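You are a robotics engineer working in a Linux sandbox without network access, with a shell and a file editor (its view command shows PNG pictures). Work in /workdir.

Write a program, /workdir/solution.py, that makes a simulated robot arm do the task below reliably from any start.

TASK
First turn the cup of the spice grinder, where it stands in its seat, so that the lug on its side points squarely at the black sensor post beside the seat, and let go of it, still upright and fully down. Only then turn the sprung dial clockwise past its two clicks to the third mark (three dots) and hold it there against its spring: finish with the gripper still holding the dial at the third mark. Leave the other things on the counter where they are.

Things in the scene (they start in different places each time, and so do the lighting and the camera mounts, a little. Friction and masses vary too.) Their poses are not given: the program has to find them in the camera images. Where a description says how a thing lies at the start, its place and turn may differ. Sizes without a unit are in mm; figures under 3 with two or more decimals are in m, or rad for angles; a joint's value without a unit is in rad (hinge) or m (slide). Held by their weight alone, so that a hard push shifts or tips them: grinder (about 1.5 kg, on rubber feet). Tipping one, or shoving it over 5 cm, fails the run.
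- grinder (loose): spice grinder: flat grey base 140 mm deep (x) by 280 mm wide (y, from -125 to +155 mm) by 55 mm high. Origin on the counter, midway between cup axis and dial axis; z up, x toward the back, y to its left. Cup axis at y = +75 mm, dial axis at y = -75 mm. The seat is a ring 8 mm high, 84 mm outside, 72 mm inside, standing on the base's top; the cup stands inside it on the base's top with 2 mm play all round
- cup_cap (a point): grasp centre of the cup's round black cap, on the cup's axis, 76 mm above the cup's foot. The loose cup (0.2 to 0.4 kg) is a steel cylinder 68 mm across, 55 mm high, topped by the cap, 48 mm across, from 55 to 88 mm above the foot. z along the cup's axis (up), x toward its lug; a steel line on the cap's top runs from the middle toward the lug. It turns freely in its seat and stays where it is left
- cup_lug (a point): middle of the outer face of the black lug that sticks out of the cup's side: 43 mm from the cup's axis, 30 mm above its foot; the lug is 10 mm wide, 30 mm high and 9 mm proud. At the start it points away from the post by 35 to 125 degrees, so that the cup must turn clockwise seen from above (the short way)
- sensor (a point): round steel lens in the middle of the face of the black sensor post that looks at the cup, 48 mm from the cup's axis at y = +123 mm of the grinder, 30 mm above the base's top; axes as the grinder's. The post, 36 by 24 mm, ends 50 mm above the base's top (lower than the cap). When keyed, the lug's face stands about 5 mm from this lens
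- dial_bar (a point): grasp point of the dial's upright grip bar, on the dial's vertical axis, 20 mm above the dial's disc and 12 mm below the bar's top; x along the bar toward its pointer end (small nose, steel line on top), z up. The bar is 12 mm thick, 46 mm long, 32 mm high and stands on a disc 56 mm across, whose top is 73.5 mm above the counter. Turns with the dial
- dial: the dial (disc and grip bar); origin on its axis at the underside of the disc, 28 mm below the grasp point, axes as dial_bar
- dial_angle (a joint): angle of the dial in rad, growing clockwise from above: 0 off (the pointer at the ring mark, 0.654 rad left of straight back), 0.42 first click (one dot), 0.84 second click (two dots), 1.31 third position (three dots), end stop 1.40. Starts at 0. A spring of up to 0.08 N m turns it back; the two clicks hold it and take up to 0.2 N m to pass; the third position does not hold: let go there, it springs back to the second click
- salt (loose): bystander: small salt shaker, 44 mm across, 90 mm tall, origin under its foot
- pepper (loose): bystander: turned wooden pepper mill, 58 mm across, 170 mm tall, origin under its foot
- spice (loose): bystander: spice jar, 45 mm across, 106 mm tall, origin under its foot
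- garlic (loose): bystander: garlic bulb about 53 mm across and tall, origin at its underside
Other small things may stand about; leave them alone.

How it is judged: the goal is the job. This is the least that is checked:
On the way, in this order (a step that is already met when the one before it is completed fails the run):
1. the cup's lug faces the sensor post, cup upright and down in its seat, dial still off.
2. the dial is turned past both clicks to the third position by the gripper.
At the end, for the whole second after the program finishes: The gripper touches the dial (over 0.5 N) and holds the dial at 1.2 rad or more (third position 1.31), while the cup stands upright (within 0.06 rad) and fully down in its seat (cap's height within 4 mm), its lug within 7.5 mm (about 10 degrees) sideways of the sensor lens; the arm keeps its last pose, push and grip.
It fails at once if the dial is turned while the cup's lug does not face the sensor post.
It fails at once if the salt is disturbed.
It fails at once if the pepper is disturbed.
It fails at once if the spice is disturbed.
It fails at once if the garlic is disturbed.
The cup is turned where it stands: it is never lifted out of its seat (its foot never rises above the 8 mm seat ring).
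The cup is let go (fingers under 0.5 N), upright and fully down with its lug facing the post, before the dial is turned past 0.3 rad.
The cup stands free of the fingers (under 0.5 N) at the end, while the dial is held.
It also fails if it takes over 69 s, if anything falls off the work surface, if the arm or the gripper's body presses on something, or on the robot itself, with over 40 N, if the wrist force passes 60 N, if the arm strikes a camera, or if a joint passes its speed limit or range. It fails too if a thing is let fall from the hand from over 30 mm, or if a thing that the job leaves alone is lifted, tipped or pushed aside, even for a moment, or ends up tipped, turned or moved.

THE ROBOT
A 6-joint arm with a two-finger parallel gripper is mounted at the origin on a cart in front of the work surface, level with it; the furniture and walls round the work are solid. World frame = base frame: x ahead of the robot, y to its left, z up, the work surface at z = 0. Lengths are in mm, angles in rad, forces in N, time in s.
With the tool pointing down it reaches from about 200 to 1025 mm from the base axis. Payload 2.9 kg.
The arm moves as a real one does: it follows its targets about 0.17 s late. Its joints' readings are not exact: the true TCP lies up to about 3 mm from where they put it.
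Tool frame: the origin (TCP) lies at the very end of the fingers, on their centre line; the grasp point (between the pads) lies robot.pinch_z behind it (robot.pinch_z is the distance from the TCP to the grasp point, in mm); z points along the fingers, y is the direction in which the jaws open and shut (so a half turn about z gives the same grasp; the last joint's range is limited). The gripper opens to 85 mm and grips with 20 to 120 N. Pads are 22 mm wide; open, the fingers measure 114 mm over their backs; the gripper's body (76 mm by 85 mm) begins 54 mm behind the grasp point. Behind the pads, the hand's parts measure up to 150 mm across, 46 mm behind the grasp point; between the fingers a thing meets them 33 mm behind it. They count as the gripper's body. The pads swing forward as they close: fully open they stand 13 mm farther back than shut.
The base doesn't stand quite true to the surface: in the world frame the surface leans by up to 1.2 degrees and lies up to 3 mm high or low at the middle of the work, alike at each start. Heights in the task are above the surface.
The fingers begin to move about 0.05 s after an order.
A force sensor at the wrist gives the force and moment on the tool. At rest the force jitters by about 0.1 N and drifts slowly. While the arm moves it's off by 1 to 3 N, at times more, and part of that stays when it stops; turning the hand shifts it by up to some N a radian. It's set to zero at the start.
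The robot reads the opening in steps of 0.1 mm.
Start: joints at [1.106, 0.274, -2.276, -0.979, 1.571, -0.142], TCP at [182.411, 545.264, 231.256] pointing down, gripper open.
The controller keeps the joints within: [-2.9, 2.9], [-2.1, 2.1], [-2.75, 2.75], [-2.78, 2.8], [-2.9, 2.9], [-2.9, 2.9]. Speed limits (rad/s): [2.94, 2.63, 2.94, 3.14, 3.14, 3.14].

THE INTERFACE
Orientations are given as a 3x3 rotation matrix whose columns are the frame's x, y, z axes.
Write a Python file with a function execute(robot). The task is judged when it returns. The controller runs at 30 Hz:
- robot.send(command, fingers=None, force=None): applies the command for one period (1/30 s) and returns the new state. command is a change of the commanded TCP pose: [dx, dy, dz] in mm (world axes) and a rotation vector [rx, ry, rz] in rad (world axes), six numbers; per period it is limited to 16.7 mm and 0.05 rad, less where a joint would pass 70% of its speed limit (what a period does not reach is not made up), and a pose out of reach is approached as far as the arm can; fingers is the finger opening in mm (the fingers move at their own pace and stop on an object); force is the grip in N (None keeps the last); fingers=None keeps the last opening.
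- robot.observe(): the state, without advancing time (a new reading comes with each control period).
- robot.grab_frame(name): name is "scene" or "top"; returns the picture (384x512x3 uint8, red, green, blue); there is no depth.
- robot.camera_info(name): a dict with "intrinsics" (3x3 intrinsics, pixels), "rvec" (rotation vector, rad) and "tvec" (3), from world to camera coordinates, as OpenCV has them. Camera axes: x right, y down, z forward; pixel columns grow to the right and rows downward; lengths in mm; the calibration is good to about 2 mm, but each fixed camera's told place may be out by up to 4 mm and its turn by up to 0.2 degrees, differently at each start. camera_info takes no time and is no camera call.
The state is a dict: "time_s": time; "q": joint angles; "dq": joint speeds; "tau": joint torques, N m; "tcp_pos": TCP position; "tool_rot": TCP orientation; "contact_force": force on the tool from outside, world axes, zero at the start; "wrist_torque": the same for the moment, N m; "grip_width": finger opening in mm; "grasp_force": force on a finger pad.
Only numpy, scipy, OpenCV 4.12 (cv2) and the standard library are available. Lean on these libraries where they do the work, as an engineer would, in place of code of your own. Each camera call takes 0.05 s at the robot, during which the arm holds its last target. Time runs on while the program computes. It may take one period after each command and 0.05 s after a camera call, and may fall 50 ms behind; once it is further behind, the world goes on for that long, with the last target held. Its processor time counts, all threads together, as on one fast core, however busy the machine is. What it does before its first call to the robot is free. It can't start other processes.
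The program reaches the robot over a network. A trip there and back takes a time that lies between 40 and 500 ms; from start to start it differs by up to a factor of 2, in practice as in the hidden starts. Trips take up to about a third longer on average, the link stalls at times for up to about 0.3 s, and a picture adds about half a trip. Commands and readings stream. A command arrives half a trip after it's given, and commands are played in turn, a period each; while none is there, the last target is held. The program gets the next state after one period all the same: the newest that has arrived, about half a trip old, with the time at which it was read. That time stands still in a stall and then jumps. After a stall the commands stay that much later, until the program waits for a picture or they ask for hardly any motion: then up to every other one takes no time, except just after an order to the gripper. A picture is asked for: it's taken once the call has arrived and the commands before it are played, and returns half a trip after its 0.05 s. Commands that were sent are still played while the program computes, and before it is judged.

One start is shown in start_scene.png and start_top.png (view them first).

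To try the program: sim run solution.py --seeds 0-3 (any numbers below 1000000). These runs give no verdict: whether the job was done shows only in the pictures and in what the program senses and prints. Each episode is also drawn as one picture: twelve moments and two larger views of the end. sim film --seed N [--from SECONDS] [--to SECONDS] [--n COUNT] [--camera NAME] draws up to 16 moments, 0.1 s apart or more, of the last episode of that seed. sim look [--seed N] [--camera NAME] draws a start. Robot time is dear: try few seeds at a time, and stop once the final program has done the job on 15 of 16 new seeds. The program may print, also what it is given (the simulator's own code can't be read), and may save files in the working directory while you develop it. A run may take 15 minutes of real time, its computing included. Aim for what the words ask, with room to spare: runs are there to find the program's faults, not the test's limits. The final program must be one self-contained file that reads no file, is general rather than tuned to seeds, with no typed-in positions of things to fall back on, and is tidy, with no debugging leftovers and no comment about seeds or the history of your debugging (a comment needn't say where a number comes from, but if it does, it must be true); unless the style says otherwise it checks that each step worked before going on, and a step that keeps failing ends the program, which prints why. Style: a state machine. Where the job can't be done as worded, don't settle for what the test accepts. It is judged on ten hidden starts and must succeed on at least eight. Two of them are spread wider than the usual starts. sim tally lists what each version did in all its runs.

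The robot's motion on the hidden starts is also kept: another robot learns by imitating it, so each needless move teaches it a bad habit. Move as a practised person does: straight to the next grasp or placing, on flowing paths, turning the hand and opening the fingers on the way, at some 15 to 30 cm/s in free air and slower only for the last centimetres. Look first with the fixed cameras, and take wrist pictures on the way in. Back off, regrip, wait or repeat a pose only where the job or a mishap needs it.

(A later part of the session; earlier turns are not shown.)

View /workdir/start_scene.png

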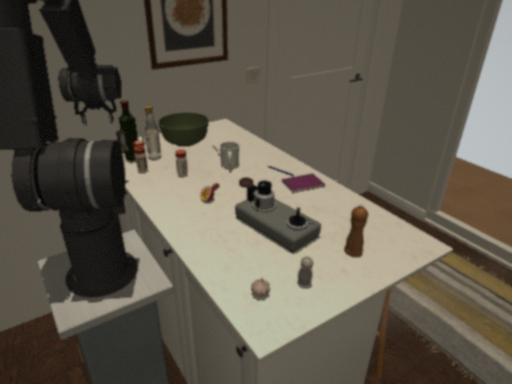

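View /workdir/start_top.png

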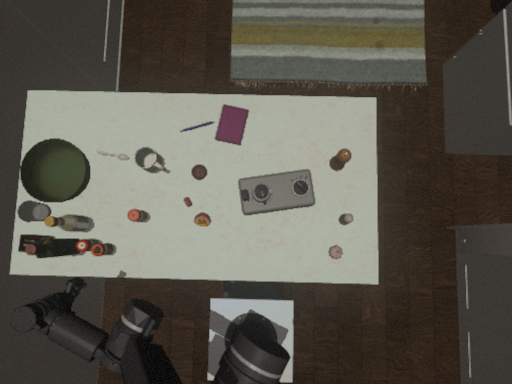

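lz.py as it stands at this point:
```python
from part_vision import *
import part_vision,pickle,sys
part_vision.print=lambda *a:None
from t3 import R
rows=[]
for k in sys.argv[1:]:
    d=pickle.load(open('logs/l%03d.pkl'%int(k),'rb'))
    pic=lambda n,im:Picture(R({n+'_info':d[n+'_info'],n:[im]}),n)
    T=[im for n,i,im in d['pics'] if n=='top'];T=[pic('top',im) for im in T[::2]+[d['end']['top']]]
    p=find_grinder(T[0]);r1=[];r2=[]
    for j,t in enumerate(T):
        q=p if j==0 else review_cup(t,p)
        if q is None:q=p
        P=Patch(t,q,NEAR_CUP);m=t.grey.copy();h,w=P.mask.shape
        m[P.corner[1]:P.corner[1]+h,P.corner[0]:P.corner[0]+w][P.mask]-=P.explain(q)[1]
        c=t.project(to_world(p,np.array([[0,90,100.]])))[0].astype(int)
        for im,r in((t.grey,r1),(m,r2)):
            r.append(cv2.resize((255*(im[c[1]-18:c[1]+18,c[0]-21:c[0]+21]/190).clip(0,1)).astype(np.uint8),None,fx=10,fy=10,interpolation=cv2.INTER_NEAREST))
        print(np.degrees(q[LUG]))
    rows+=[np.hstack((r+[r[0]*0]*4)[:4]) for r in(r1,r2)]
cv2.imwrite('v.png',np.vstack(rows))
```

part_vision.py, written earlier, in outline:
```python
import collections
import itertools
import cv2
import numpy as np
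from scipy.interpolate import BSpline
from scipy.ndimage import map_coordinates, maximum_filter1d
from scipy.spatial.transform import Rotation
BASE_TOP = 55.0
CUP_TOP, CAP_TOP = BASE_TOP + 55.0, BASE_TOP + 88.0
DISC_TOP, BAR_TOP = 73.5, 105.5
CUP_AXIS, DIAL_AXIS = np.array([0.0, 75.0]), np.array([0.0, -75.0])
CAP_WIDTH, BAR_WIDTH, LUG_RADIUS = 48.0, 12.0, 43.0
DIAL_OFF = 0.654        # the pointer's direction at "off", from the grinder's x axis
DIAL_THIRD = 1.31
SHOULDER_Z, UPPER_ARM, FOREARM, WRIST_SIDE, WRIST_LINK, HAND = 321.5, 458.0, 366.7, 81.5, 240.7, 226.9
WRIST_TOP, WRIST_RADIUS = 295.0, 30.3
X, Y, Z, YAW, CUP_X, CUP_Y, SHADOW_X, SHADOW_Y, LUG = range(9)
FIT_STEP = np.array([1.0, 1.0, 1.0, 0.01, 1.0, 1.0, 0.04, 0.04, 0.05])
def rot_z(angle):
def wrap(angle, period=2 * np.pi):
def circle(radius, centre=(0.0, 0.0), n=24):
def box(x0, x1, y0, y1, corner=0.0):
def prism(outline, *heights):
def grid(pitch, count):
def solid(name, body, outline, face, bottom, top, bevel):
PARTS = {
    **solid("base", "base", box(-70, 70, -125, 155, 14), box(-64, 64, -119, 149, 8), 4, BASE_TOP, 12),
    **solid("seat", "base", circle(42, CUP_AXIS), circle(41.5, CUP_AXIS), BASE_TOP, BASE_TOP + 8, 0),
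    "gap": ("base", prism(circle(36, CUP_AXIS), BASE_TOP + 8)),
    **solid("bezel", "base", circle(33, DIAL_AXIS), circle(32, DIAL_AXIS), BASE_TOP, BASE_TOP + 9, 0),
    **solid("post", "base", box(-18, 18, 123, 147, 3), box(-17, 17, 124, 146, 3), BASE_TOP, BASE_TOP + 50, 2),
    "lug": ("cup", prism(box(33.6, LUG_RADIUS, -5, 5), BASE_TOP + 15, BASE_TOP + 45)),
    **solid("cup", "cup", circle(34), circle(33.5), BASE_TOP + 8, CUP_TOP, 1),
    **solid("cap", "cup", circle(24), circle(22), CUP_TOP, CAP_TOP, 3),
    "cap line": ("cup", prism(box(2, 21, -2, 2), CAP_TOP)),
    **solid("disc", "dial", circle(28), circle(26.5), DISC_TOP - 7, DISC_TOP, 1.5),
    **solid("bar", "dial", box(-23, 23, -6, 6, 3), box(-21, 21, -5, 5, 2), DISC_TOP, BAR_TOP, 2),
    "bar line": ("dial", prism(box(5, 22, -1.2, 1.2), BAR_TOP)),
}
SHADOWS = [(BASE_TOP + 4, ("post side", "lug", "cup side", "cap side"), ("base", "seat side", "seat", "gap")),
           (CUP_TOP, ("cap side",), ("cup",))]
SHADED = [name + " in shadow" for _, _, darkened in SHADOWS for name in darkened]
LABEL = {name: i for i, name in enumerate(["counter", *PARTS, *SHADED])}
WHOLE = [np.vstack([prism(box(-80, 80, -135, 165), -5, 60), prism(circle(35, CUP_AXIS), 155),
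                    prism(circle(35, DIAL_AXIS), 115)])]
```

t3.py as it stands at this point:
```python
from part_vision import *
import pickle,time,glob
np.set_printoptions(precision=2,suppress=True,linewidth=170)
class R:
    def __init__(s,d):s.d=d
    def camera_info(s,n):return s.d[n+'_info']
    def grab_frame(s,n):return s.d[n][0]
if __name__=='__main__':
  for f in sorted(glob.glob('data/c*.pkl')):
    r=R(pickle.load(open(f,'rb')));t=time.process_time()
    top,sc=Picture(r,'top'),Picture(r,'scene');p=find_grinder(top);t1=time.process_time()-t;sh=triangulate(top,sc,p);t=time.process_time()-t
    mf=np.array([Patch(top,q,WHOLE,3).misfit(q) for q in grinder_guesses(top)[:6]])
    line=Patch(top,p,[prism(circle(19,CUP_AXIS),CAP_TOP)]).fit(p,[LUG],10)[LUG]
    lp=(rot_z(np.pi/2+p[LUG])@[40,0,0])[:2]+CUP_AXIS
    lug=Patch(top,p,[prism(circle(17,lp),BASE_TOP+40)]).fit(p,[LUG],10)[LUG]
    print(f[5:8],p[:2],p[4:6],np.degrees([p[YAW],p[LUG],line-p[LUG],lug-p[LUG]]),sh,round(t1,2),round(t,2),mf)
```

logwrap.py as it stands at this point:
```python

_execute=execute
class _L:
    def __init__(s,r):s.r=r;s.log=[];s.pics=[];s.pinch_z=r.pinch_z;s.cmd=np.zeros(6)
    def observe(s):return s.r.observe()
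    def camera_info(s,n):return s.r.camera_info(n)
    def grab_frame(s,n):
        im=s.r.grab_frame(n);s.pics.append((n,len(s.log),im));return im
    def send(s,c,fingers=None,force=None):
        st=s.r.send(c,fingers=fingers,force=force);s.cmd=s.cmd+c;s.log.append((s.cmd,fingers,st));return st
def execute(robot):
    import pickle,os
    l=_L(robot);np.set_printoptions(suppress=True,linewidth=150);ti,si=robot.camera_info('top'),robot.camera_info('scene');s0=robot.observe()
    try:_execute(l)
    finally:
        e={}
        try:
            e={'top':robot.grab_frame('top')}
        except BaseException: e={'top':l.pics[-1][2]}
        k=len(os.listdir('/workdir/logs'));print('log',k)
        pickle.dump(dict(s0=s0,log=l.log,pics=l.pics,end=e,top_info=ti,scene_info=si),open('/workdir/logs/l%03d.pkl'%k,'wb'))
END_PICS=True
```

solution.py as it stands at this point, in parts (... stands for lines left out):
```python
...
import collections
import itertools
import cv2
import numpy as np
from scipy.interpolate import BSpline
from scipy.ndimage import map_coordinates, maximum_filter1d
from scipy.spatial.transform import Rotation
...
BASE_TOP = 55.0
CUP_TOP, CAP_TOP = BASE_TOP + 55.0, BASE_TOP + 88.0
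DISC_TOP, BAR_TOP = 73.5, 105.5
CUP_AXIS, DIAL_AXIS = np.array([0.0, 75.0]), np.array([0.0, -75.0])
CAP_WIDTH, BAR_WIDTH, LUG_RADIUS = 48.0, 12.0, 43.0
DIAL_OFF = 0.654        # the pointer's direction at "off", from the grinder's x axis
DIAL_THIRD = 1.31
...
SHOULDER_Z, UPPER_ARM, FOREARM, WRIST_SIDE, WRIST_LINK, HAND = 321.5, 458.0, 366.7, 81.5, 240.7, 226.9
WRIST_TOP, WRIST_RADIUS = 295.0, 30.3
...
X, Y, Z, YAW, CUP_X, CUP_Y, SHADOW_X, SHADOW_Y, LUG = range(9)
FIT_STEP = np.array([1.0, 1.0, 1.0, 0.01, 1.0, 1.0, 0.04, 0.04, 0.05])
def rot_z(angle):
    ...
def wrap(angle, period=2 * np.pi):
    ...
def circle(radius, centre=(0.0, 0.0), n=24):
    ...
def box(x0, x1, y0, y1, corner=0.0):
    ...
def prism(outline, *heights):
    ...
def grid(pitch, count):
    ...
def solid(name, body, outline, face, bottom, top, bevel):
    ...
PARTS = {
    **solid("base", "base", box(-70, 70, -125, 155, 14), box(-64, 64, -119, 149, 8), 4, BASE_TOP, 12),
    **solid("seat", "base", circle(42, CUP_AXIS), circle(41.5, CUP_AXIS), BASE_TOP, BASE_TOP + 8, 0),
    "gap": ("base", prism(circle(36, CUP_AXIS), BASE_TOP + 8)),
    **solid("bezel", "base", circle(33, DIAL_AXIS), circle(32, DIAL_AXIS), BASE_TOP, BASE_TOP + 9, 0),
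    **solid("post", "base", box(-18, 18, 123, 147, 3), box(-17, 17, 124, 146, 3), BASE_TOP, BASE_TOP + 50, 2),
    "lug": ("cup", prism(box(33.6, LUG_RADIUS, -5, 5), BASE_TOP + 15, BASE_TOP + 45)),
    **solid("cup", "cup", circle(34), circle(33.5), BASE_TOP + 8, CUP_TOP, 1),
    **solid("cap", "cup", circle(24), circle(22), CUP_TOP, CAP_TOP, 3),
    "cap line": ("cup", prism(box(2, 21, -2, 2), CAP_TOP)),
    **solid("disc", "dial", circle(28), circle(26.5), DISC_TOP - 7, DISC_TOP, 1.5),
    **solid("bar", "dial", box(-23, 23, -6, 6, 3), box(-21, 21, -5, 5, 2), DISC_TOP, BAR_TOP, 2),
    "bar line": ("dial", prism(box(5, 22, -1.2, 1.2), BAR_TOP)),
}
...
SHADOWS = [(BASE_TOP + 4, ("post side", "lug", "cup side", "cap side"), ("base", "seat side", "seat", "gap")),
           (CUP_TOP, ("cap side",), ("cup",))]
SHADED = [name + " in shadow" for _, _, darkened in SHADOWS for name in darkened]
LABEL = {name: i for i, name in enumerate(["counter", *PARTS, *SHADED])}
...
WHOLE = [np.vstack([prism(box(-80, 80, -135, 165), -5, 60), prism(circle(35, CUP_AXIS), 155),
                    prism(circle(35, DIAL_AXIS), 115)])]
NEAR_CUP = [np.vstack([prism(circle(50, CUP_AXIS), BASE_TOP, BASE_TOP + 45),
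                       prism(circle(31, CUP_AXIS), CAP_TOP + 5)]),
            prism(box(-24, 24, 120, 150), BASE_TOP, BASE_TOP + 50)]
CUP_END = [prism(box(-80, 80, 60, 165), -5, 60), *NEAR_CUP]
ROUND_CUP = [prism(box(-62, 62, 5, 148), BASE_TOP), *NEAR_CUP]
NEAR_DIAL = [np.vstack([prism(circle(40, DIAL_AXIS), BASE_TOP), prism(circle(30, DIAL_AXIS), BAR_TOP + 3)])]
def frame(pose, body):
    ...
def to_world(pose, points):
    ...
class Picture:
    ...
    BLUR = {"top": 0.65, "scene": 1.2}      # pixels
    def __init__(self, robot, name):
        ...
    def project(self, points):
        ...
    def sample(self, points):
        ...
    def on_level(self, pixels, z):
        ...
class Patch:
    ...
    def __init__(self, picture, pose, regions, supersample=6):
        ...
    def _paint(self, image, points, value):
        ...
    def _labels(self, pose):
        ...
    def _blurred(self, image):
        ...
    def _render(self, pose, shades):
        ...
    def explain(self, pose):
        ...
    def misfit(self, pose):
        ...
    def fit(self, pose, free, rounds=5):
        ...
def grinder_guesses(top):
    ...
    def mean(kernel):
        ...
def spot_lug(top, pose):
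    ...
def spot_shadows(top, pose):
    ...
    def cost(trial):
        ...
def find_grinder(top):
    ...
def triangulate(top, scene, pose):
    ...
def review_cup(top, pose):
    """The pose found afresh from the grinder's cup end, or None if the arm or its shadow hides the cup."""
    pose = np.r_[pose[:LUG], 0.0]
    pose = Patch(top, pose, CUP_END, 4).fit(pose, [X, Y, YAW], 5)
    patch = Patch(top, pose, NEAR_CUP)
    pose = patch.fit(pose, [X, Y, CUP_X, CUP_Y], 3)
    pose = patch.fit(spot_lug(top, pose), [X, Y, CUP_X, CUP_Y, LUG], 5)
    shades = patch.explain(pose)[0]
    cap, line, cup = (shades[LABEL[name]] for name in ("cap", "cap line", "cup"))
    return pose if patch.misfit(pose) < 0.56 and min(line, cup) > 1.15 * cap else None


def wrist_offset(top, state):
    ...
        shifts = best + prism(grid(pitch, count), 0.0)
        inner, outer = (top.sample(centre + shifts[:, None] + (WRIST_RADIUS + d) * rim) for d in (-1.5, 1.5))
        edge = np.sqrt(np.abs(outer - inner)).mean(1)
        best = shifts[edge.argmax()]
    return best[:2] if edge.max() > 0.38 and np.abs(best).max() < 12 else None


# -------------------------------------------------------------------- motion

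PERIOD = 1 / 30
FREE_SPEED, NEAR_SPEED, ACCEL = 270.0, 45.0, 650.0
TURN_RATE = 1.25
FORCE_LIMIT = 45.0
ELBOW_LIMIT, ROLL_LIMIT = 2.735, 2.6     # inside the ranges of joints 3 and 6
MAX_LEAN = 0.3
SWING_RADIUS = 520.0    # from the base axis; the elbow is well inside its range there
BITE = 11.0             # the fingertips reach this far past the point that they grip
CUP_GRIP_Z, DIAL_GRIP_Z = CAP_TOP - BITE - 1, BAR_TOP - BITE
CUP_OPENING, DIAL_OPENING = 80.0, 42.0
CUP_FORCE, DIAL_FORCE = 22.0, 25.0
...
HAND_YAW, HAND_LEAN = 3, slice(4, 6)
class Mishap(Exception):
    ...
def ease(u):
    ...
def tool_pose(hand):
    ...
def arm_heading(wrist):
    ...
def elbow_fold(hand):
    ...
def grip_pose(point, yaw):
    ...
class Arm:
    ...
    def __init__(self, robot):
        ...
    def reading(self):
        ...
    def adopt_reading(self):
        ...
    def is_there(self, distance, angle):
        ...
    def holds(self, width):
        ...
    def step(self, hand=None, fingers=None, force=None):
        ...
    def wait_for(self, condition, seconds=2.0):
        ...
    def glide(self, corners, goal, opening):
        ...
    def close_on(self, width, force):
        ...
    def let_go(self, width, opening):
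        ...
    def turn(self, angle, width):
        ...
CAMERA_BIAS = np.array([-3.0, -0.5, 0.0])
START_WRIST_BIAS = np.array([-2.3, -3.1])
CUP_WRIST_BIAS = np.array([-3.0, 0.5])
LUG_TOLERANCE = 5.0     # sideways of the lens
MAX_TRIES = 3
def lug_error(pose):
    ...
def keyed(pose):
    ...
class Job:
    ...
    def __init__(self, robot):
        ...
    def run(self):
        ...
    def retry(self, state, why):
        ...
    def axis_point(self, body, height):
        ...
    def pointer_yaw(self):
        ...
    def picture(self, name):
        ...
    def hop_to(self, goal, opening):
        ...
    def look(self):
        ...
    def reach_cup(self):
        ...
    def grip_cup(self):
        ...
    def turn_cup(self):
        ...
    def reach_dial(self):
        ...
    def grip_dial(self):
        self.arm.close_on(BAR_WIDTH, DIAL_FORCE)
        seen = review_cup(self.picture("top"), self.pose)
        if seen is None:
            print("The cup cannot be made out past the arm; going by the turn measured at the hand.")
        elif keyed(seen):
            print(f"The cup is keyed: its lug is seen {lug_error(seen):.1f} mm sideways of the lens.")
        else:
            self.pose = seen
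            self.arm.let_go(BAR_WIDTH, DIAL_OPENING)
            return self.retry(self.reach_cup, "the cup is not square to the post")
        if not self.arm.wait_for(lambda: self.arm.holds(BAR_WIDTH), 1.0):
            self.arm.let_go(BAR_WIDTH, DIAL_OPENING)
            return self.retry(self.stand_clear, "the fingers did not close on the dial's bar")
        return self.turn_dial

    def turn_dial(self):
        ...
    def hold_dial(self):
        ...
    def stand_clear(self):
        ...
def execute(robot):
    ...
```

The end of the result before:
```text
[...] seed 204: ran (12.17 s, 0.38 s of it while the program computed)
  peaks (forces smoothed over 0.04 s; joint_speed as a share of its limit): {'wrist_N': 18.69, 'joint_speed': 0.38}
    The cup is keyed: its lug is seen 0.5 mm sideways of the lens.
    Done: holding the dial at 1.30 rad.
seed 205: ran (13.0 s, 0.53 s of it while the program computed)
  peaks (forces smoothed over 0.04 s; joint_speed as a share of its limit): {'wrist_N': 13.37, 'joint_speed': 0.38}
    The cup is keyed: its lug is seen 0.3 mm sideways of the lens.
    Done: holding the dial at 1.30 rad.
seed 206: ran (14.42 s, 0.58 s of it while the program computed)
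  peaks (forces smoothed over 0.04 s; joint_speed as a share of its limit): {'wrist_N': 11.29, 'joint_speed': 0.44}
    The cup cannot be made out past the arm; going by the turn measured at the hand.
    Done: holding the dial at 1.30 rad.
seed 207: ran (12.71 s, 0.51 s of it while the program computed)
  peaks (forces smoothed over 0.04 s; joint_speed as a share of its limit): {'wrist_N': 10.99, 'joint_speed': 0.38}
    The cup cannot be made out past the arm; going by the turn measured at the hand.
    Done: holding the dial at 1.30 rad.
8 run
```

```bash
cd /workdir; python3 - <<'E'
s=open('solution.py').read()
open('part_vision.py','w').write(s[:s.index('# -------------------------------------------------------------------- motion')])
s=s.replace("    return pose if patch.misfit(pose) < 0.56","    print('rev',pose.round(2),patch.misfit(pose),cap,line,cup)\n    return pose if patch.misfit(pose) < 0.56")
open('dev.py','w').write(s+open('logwrap.py').read())
E
for s in 206 207; do sim run dev.py --seeds $s | grep -v 'printed\|drawn'; done; python3 lz.py 26 27
```

View /workdir/v.png

```text
seed 206: ran (14.71 s, 0.63 s of it while the program computed)
  peaks (forces smoothed over 0.04 s; joint_speed as a share of its limit): {'wrist_N': 11.27, 'joint_speed': 0.44}
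    rev [634.83 -20.81   0.    -0.13  -0.17   0.76  -0.09   0.65  -0.13] 0.5839462482056363 50.644456180767236 130.0125845830567 112.35132797744095
    The cup cannot be made out past the arm; going by the turn measured at the hand.
    Done: holding the dial at 1.30 rad.
    log 26
1 run
seed 207: ran (12.9 s, 0.57 s of it while the program computed)
  peaks (forces smoothed over 0.04 s; joint_speed as a share of its limit): {'wrist_N': 11.07, 'joint_speed': 0.38}
    rev [594.67  52.13   0.     0.07   1.     0.93  -0.51   1.29  -0.16] 0.5920640523697501 16.40878439129904 115.39890907058837 90.04048667987905
    The cup cannot be made out past the arm; going by the turn measured at the hand.
    Done: holding the dial at 1.30 rad.
    log 27
1 run
114.07215048118759
114.07215048118759
114.07215048118759
62.846737349843316
62.846737349843316
62.846737349843316
```

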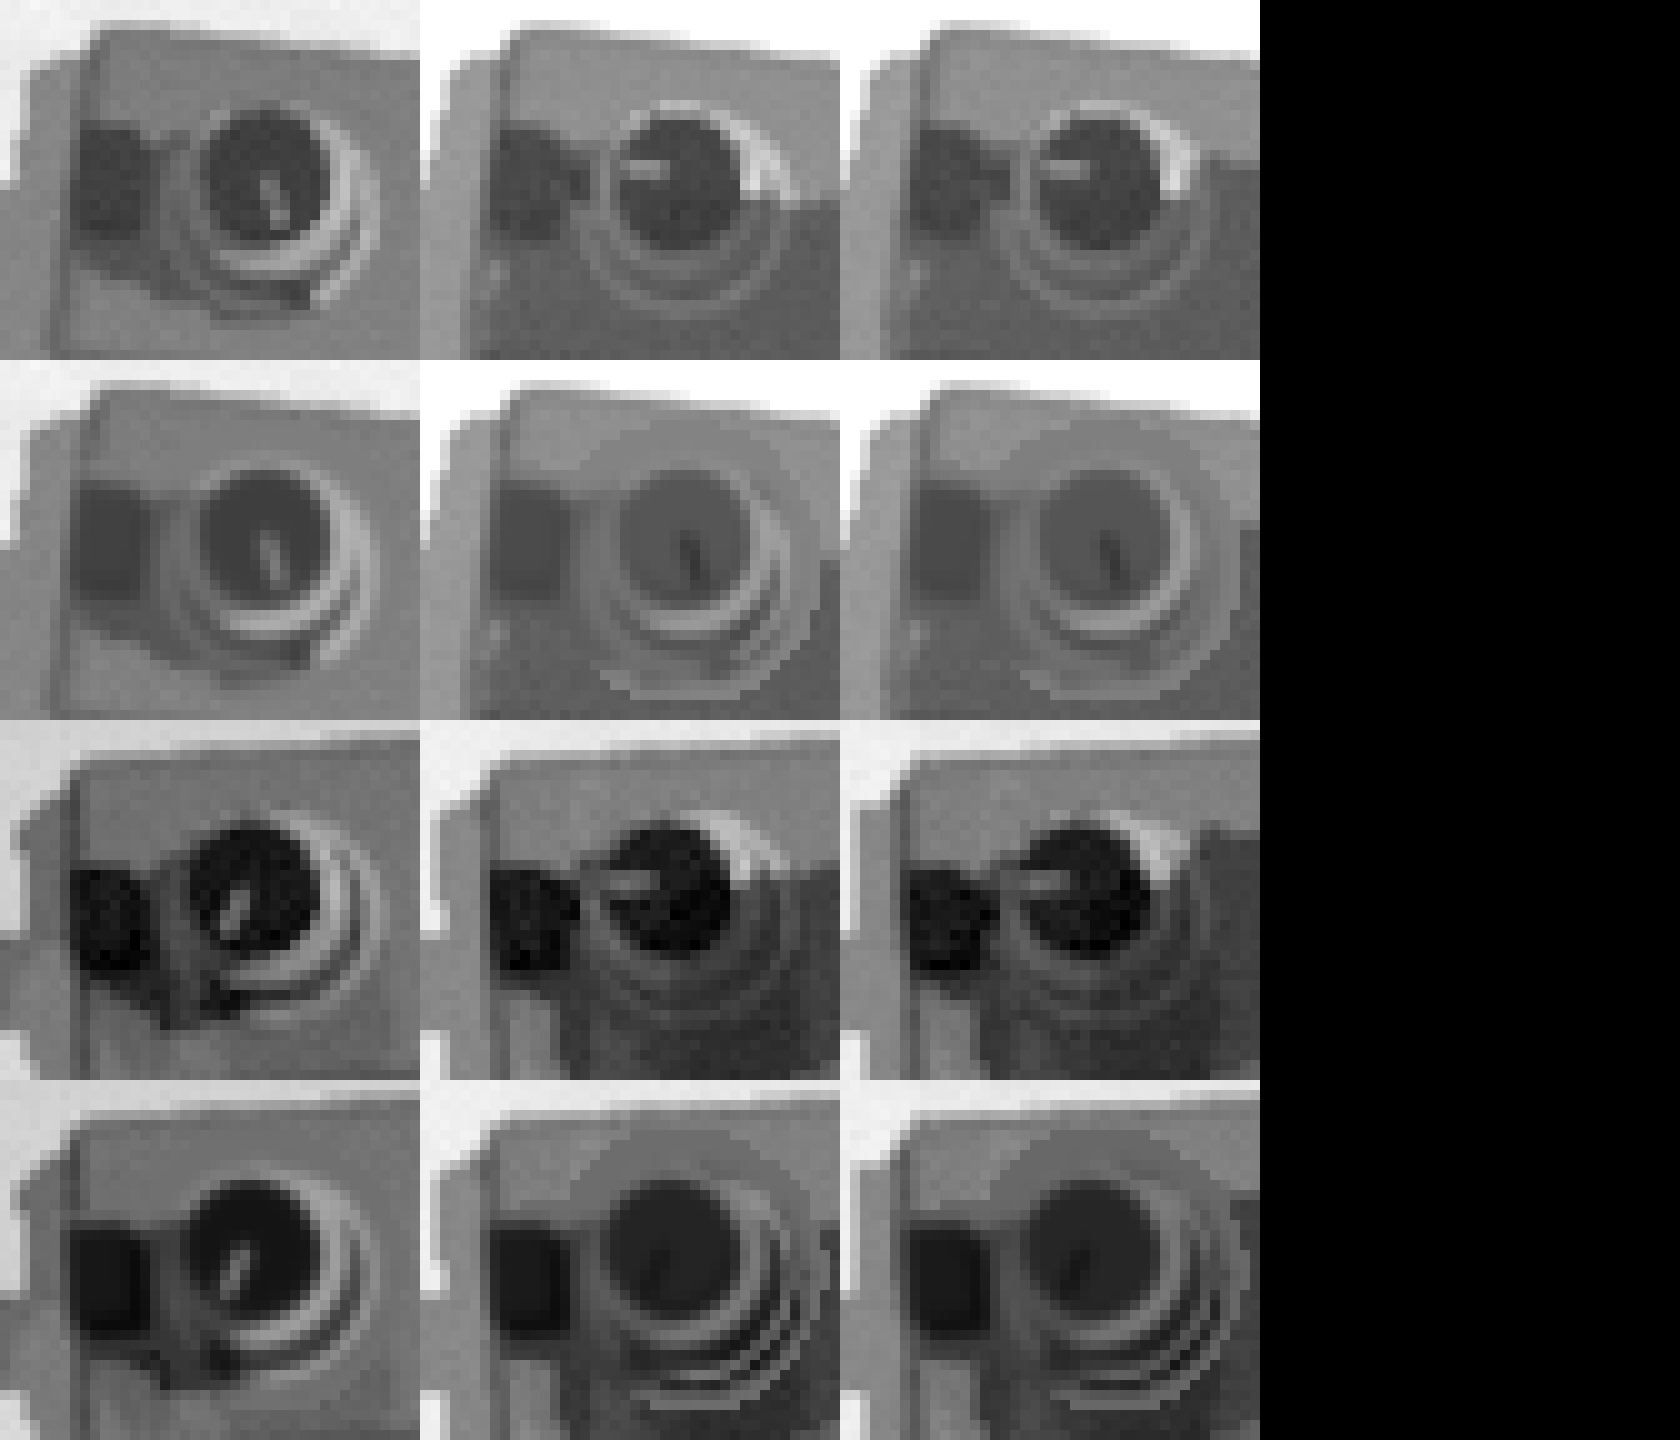

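```bash
cd /workdir; python3 - <<'E'
s=open('solution.py').read()
s=s.replace("        if seen is None:\n","        self.arm.let_go(BAR_WIDTH, DIAL_OPENING);self.stand_clear();self.picture('top');return None\n        if seen is None:\n")
open('d3.py','w').write(s+open('logwrap.py').read())
E
for s in 206 207 104; do sim run d3.py --seeds $s | grep -v 'printed\|drawn'; done
cat > ev6.py <<'E'
from part_vision import *
import pickle,copy
from scipy.ndimage import median_filter
from t3 import R
np.set_printoptions(precision=1,suppress=True,linewidth=230,floatmode='fixed',sign=' ')
def relit(top,first,n):
    t=copy.copy(top);t.logs=top.logs-median_filter(top.logs-first.logs,n);t.grey=np.exp(t.logs)-10;return t
def rv(top,pose):
    pose = np.r_[pose[:LUG], 0.0]
    pose = Patch(top, pose, CUP_END, 4).fit(pose, [X, Y, YAW], 5)
    patch = Patch(top, pose, NEAR_CUP)
    pose = patch.fit(pose, [X, Y, CUP_X, CUP_Y], 3)
    q = patch.fit(spot_lug(top, pose), [X, Y, CUP_X, CUP_Y, LUG], 5);s=patch.explain(q)[0]
    return '%5.1f s%4.1f m%.2f l%.1f|'%(np.degrees(q[LUG]),q[CUP_X]-43*np.sin(q[LUG]),patch.misfit(q),(s[LABEL['cap line']]+10)/(s[LABEL['cap']]+10))
if __name__=='__main__':
  ims=[]
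  for k in (28,29,30,26,27,15,18,23,7,10,13,14):
    d=pickle.load(open('logs/l%03d.pkl'%k,'rb'));pic=lambda im:Picture(R({'top_info':d['top_info'],'top':[im]}),'top')
    T=[pic(im) for n,i,im in d['pics'] if n=='top'];p=find_grinder(T[0])
    print(k,'raw',rv(T[2],p),'relit',*[rv(relit(T[2],T[0],n),p) for n in(5,7,9)],'clear',rv(T[3],p) if k>27 else '')
    if k>27:
        c=T[0].project(to_world(p,np.array([[0,90,100.]])))[0].astype(int)
        ims.append(np.hstack([cv2.resize((255*(t.grey[c[1]-18:c[1]+22,c[0]-21:c[0]+21]/170).clip(0,1)).astype(np.uint8),None,fx=8,fy=8,interpolation=cv2.INTER_NEAREST) for t in(T[0],T[2],relit(T[2],T[0],5),T[3])]))
  cv2.imwrite('v.png',np.vstack(ims))
E
python3 ev6.py
```

View /workdir/v.png

```text
seed 206: ran (16.17 s, 0.65 s of it while the program computed)
  peaks (forces smoothed over 0.04 s; joint_speed as a share of its limit): {'wrist_N': 11.88, 'joint_speed': 0.44}
    log 28
1 run
seed 207: ran (14.31 s, 0.58 s of it while the program computed)
  peaks (forces smoothed over 0.04 s; joint_speed as a share of its limit): {'wrist_N': 9.29, 'joint_speed': 0.38}
    log 29
1 run
seed 104: ran (14.21 s, 0.38 s of it while the program computed)
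  peaks (forces smoothed over 0.04 s; joint_speed as a share of its limit): {'wrist_N': 10.4, 'joint_speed': 0.38}
    log 30
1 run
28 raw  -7.0 s 5.2 m0.59 l2.3| relit  -3.2 s 0.6 m0.32 l2.1|  -2.3 s 0.5 m0.34 l2.2|  -4.0 s 1.1 m0.34 l2.2| clear  -3.7 s 1.9 m0.22 l2.2|
29 raw  -9.1 s 7.8 m0.59 l4.7| relit  -5.7 s 5.2 m0.31 l2.8|  -6.7 s 5.2 m0.31 l4.0|  -5.4 s 4.3 m0.30 l4.5| clear  -6.6 s 6.2 m0.26 l4.0|
30 raw  -8.3 s 6.6 m0.27 l3.2| relit  -8.1 s 6.9 m0.31 l2.6|  -8.5 s 6.8 m0.29 l3.0|  -8.2 s 6.3 m0.28 l3.2| clear  -8.1 s 6.4 m0.27 l3.0|
26 raw  -7.6 s 5.6 m0.58 l2.3| relit  -2.0 s-0.1 m0.32 l2.1|  -1.9 s 0.2 m0.33 l2.2|  -5.4 s 1.6 m0.34 l2.3| clear 
27 raw  -9.1 s 7.8 m0.59 l4.7| relit  -5.7 s 5.2 m0.31 l2.8|  -6.7 s 5.2 m0.31 l4.0|  -5.4 s 4.3 m0.30 l4.5| clear 
15 raw  -2.3 s 2.6 m0.50 l5.4| relit  -1.2 s 2.3 m0.29 l3.7|  -1.5 s 2.4 m0.26 l4.4|  -1.8 s 2.5 m0.26 l4.6| clear 
18 raw   1.8 s-1.1 m0.48 l2.0| relit   2.8 s-2.7 m0.33 l2.0|   3.4 s-3.0 m0.31 l2.1|   3.0 s-2.8 m0.32 l2.1| clear 
23 raw   0.8 s-1.2 m0.23 l1.6| relit   4.4 s-3.9 m0.23 l1.5|   3.6 s-3.1 m0.23 l1.6|   0.7 s-1.1 m0.23 l1.6| clear 
7 raw   7.5 s-5.4 m0.20 l3.2| relit   8.3 s-6.1 m0.21 l3.2|   7.8 s-5.5 m0.20 l3.3|   7.7 s-5.5 m0.20 l3.3| clear 
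10 raw  -3.9 s 1.3 m0.22 l2.5| relit  -0.6 s-0.8 m0.25 l2.2|  -3.2 s 0.8 m0.23 l2.5|  -2.1 s 0.2 m0.21 l2.5| clear 
13 raw   2.7 s-2.2 m0.23 l1.9| relit   3.8 s-2.6 m0.24 l1.8|   4.0 s-3.1 m0.24 l1.9|   4.3 s-3.3 m0.24 l2.0| clear 
14 raw   2.0 s-2.2 m0.23 l4.3| relit   3.6 s-3.1 m0.24 l3.2|   2.7 s-2.6 m0.23 l4.0|   2.2 s-2.4 m0.22 l4.2| clear
```

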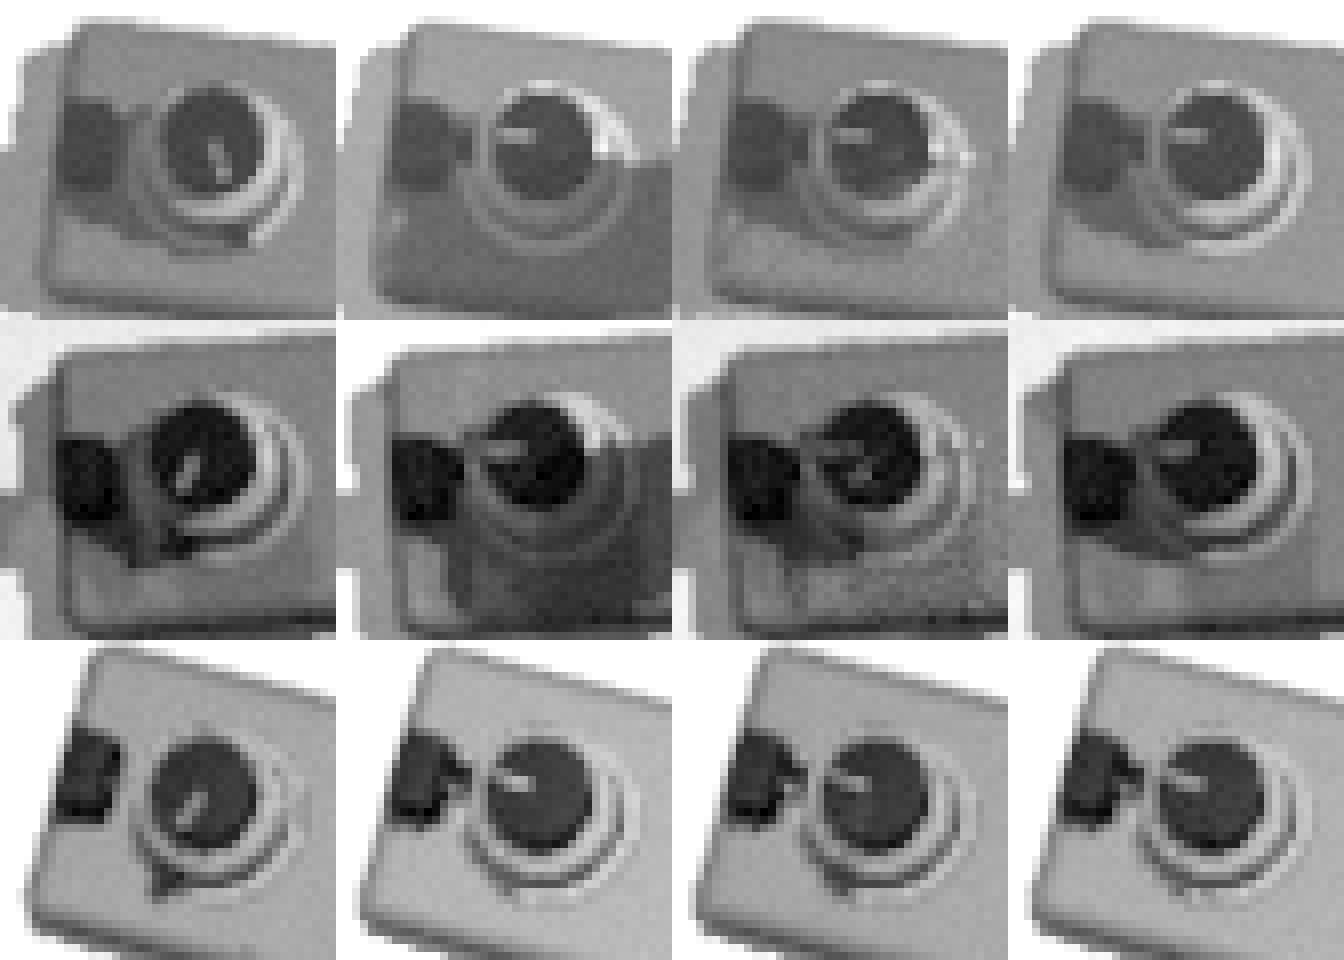

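```bash
cd /workdir; sim film --seed 104 --camera top --from 0 --to 0.1 --n 1; sim film --seed 104 --camera top --from 13.9 --to 14.1 --n 1; python3 -c "
import cv2,glob
for f in sorted(glob.glob('pics/part*')):print(f,cv2.imread(f).shape)"; sim look --seed 104 --camera wrist; sim look --seed 104 --camera foo
```

```text
picture: /workdir/pics/part_2_104.png
picture: /workdir/pics/part_3_104.png
pics/part_0_2.png (900, 1200, 3)
pics/part_1_104.png (450, 1200, 3)
pics/part_2_104.png (450, 1200, 3)
pics/part_3_104.png (450, 1200, 3)
refused: cameras: scene, top
refused: cameras: scene, top
```

```bash
cd /workdir; cat > ev7.py <<'E'
from part_vision import *
import pickle
from t3 import R
d=pickle.load(open('logs/l030.pkl','rb'));I=dict(d['top_info']);K=I['intrinsics'].copy();k=600/512
K[:2]*=k;K[:2,2]+=.5*k-.5;I['intrinsics']=K;rows=[]
for f in(2,3):
    im=cv2.imread('pics/part_%d_104.png'%f)[:,:600];t=Picture(R({'top_info':I,'top':[im]}),'top');t.blur=.4;p=find_grinder(t);print(p.round(2),np.degrees(p[LUG]))
    c=t.project(to_world(p,np.array([[0,90,100.]])))[0].astype(int);P=Patch(t,p,NEAR_CUP)
    m=t.grey.copy();h,w=P.mask.shape;m[P.corner[1]:P.corner[1]+h,P.corner[0]:P.corner[0]+w][P.mask]-=P.explain(p)[1]
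    rows.append(np.hstack([cv2.resize((255*(x[c[1]-18:c[1]+22,c[0]-22:c[0]+22]/200).clip(0,1)).astype(np.uint8),None,fx=16,fy=16,interpolation=cv2.INTER_NEAREST) for x in(t.grey,m)]))
cv2.imwrite('v.png',np.vstack(rows))
E
python3 ev7.py
```

View /workdir/v.png

```text
[565.84 -18.25   0.    -0.26  -0.33  -1.25  -1.03   1.48   1.29] 73.92051684828961
[564.79 -16.85   0.    -0.26  -0.33  -1.62  -0.24   1.35  -0.1 ] -5.89942987957423
```

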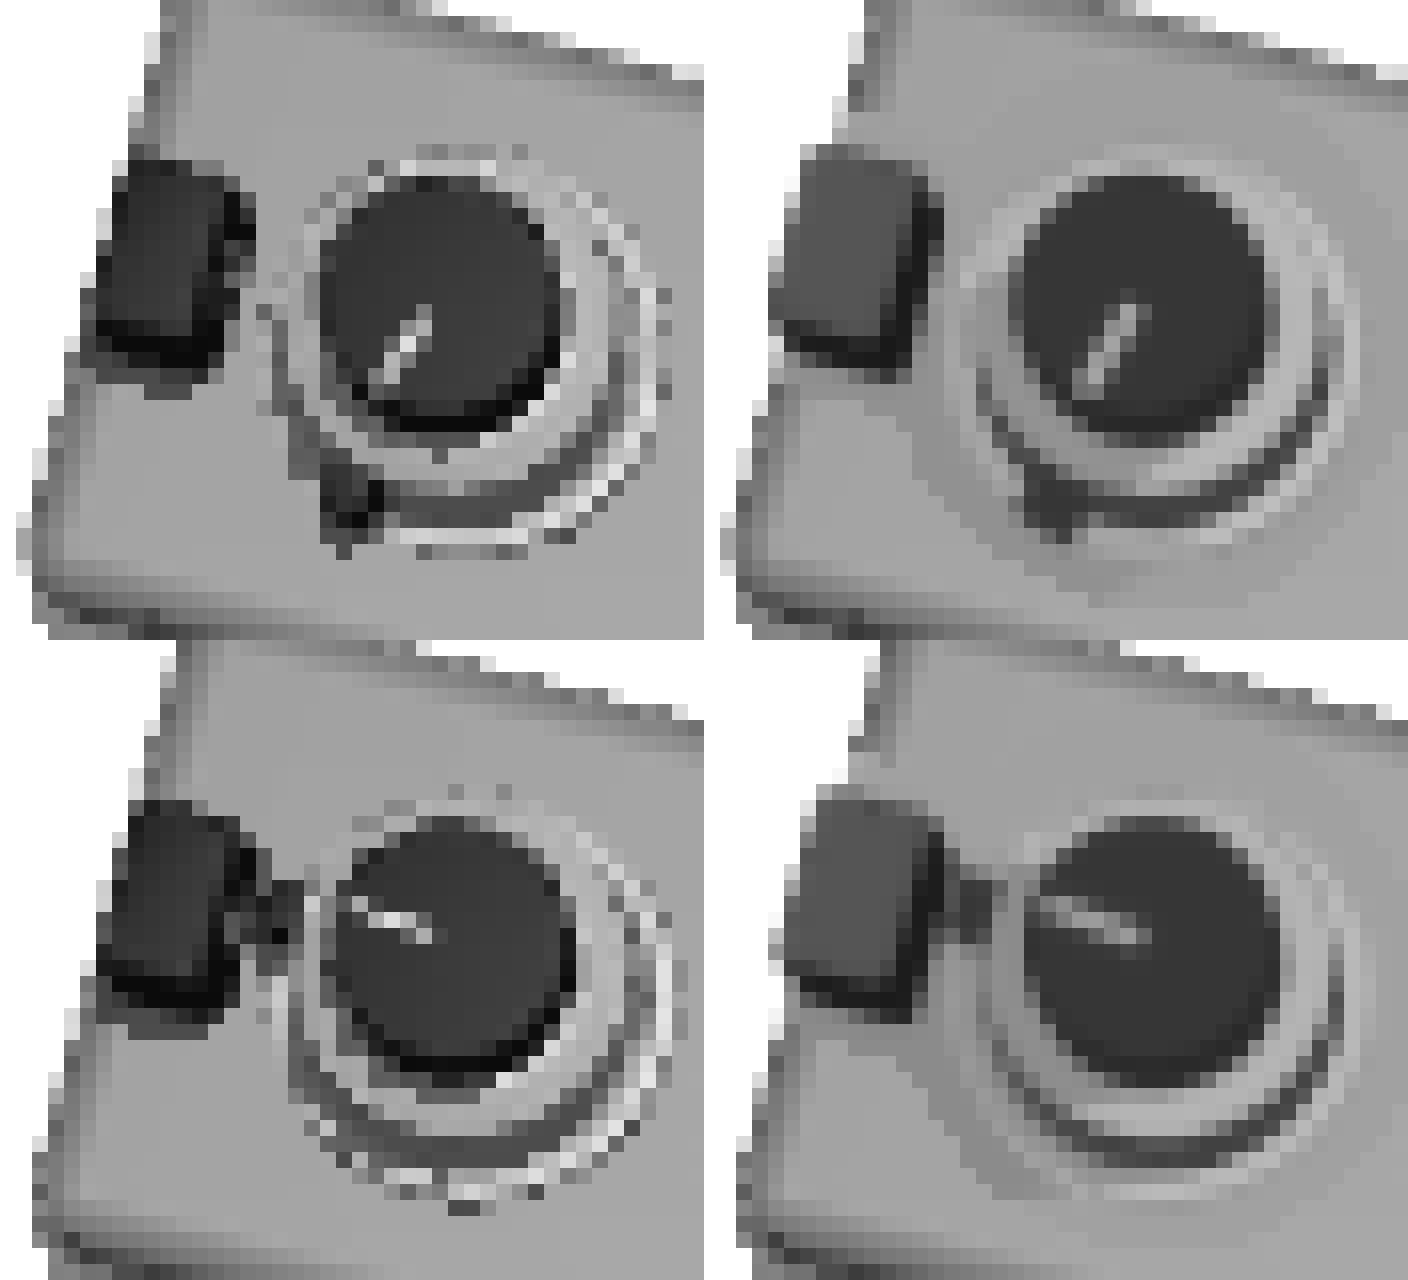

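```bash
cd /workdir; cat > ev8.py <<'E'
from ev6 import *
from multiprocessing import Pool
import glob
def one(k):
    d=pickle.load(open('logs/l%03d.pkl'%k,'rb'));L=d['log'];pic=lambda im:Picture(R({'top_info':d['top_info'],'top':[im]}),'top')
    t=pic(d['pics'][0][2]);p=find_grinder(t)
    y=lambda j:np.arctan2(*L[j][2]['tool_rot'][1::-1,0])
    on=np.array([s['grasp_force']>8 and s['grip_width']>40 for c,f,s in L])
    turn=np.cumsum([y(j-1)-y(j) if on[j] else 0 for j in range(len(L))])
    j,im=[(j,im) for n,j,im in d['pics'][2:] if n=='top' and L[j-1][0][2]+d['s0']['tcp_pos'][2]<100][0]
    q=review_cup(relit(pic(im),t,7),p);i=np.flatnonzero(on[:j])
    F=np.array([(L[m][2]['contact_force']-L[i[0]-4][2]['contact_force'])@L[m][2]['tool_rot'] for m in i[3:-2]]);W=[L[m][2]['grip_width'] for m in i]
    return (*np.degrees([y(i[0])-p[YAW]-p[LUG]-np.pi/2,q[LUG]+q[YAW]+turn[j-1]-p[LUG]-p[YAW],p[LUG]]),k,*F[0],*F.mean(0),W[3],W[-3],np.mean([L[m][2]['wrist_torque'][2] for m in i[15:-10]])*100)
if __name__=='__main__':
    print('rel  resid theta run F0 Fmean w0 w1 Tz');print(np.array(sorted(Pool(4).map(one,[0,1]+list(range(4,19))+list(range(21,31))))))
E
OMP_NUM_THREADS=1 python3 ev8.py
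```

```text
rel  resid theta run F0 Fmean w0 w1 Tz
[[-177.1    5.3  117.3   21.0   -2.0   -2.6  -10.4   -1.9   -4.9  -10.7   47.8   47.2    0.9]
 [-120.6   -0.5   70.5   22.0   -3.8   -3.4  -13.4   -1.6   -4.3  -12.2   47.6   47.2    4.7]
 [ -87.5    2.5  117.3   16.0    1.4   -1.0  -12.0    0.1    0.7   -7.0   47.2   47.2    4.1]
 [ -85.3   -1.5  124.3   25.0    2.7    1.5   -9.4    0.5   -1.7   -5.1   47.2   47.2   13.8]
 [ -75.3   -0.4  118.0    1.0    1.9  -15.9  -17.2   -2.0   -5.5  -10.9   47.6   47.2   15.5]
 [ -74.1    0.4  118.0   12.0    1.6  -20.2  -18.7   -2.6   -2.7   -6.1   47.4   47.2   14.5]
 [ -59.4   -2.8   86.6   23.0    0.6   -2.6  -11.0    0.4    0.2   -4.8   47.3   47.2    3.8]
 [ -59.2    0.9   41.4    7.0   -1.4   -1.4   -9.7    0.5    0.6   -7.5   47.2   47.2    5.9]
 [ -59.2    1.2   41.4    8.0   -1.4   -1.4   -9.7    0.5    0.6   -7.5   47.2   47.2    5.9]
 [ -54.5    0.3   47.2   14.0   -0.8    4.9   -7.0   -1.2    1.4   -2.4   47.2   47.2    2.9]
 [ -54.0    1.3   40.2   18.0    0.0   -1.5   -6.2    0.7    0.8   -3.8   47.2   47.2    3.9]
 [ -54.0   -7.8   75.1   24.0   -0.5    4.4   -7.5    1.8    6.6   -4.3   47.2   47.2    9.9]
 [ -53.8    2.9  112.8   17.0    2.4    2.3   -9.7    1.3    2.4   -6.1   47.2   47.2    8.0]
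 [ -53.5   -3.1   70.5   11.0    1.0   -2.0   -9.5    0.1   -1.2   -4.7   47.2   47.2    3.0]
 [ -53.4   -1.0   41.6    5.0   -1.2   -1.7   -8.5    1.1    4.3   -3.4   47.1   47.1    7.4]
 [ -52.7   -2.3   70.5   15.0    1.2   -2.7  -14.5    1.1    1.0   -7.7   47.3   47.2    5.3]
 [ -52.6    0.3   51.5    6.0    0.4    0.8   -9.4    0.6    3.0   -5.3   47.1   47.1    7.0]
 [ -52.6   -9.3   75.1   30.0   -0.5    1.1   -8.0    0.9    6.3   -2.8   47.2   47.2    9.1]
 [ -52.6   -6.1   62.8   27.0   -0.0   -2.7   -6.4   -0.1   -0.1   -3.5   47.2   47.2    3.3]
 [ -52.6   -6.1   62.8   29.0   -0.0   -2.7   -6.4   -0.1   -0.1   -3.5   47.2   47.2    3.3]
 [ -52.6   -3.8  114.1   28.0    1.5   -1.2   -6.7    0.7    1.1   -2.9   47.2   47.2    4.0]
 [ -52.6   -3.6  114.1   26.0    1.9   -1.6   -7.0    0.8    0.7   -3.0   47.2   47.2    4.0]
 [ -52.5    1.7   51.3    4.0    0.7   -1.5   -6.7    0.6    0.4   -3.7   47.2   47.1    3.7]
 [ -52.2   -3.7  109.4   10.0    1.4   -1.5   -7.4   -0.6    2.1   -2.3   47.2   47.2    3.1]
 [ -52.0    3.5  110.9   13.0    1.0  -10.3  -12.8    0.1   -1.0   -5.5   47.2   47.2    6.0]
 [ -51.8   -1.4   65.2    9.0    0.4   -2.6  -11.0    0.7    0.7   -6.3   47.2   47.2    4.3]
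 [ -51.6    4.7  101.2    0.0    0.7  -10.3  -13.8   -1.3   -4.0  -10.9   47.4   47.2   11.4]]
```

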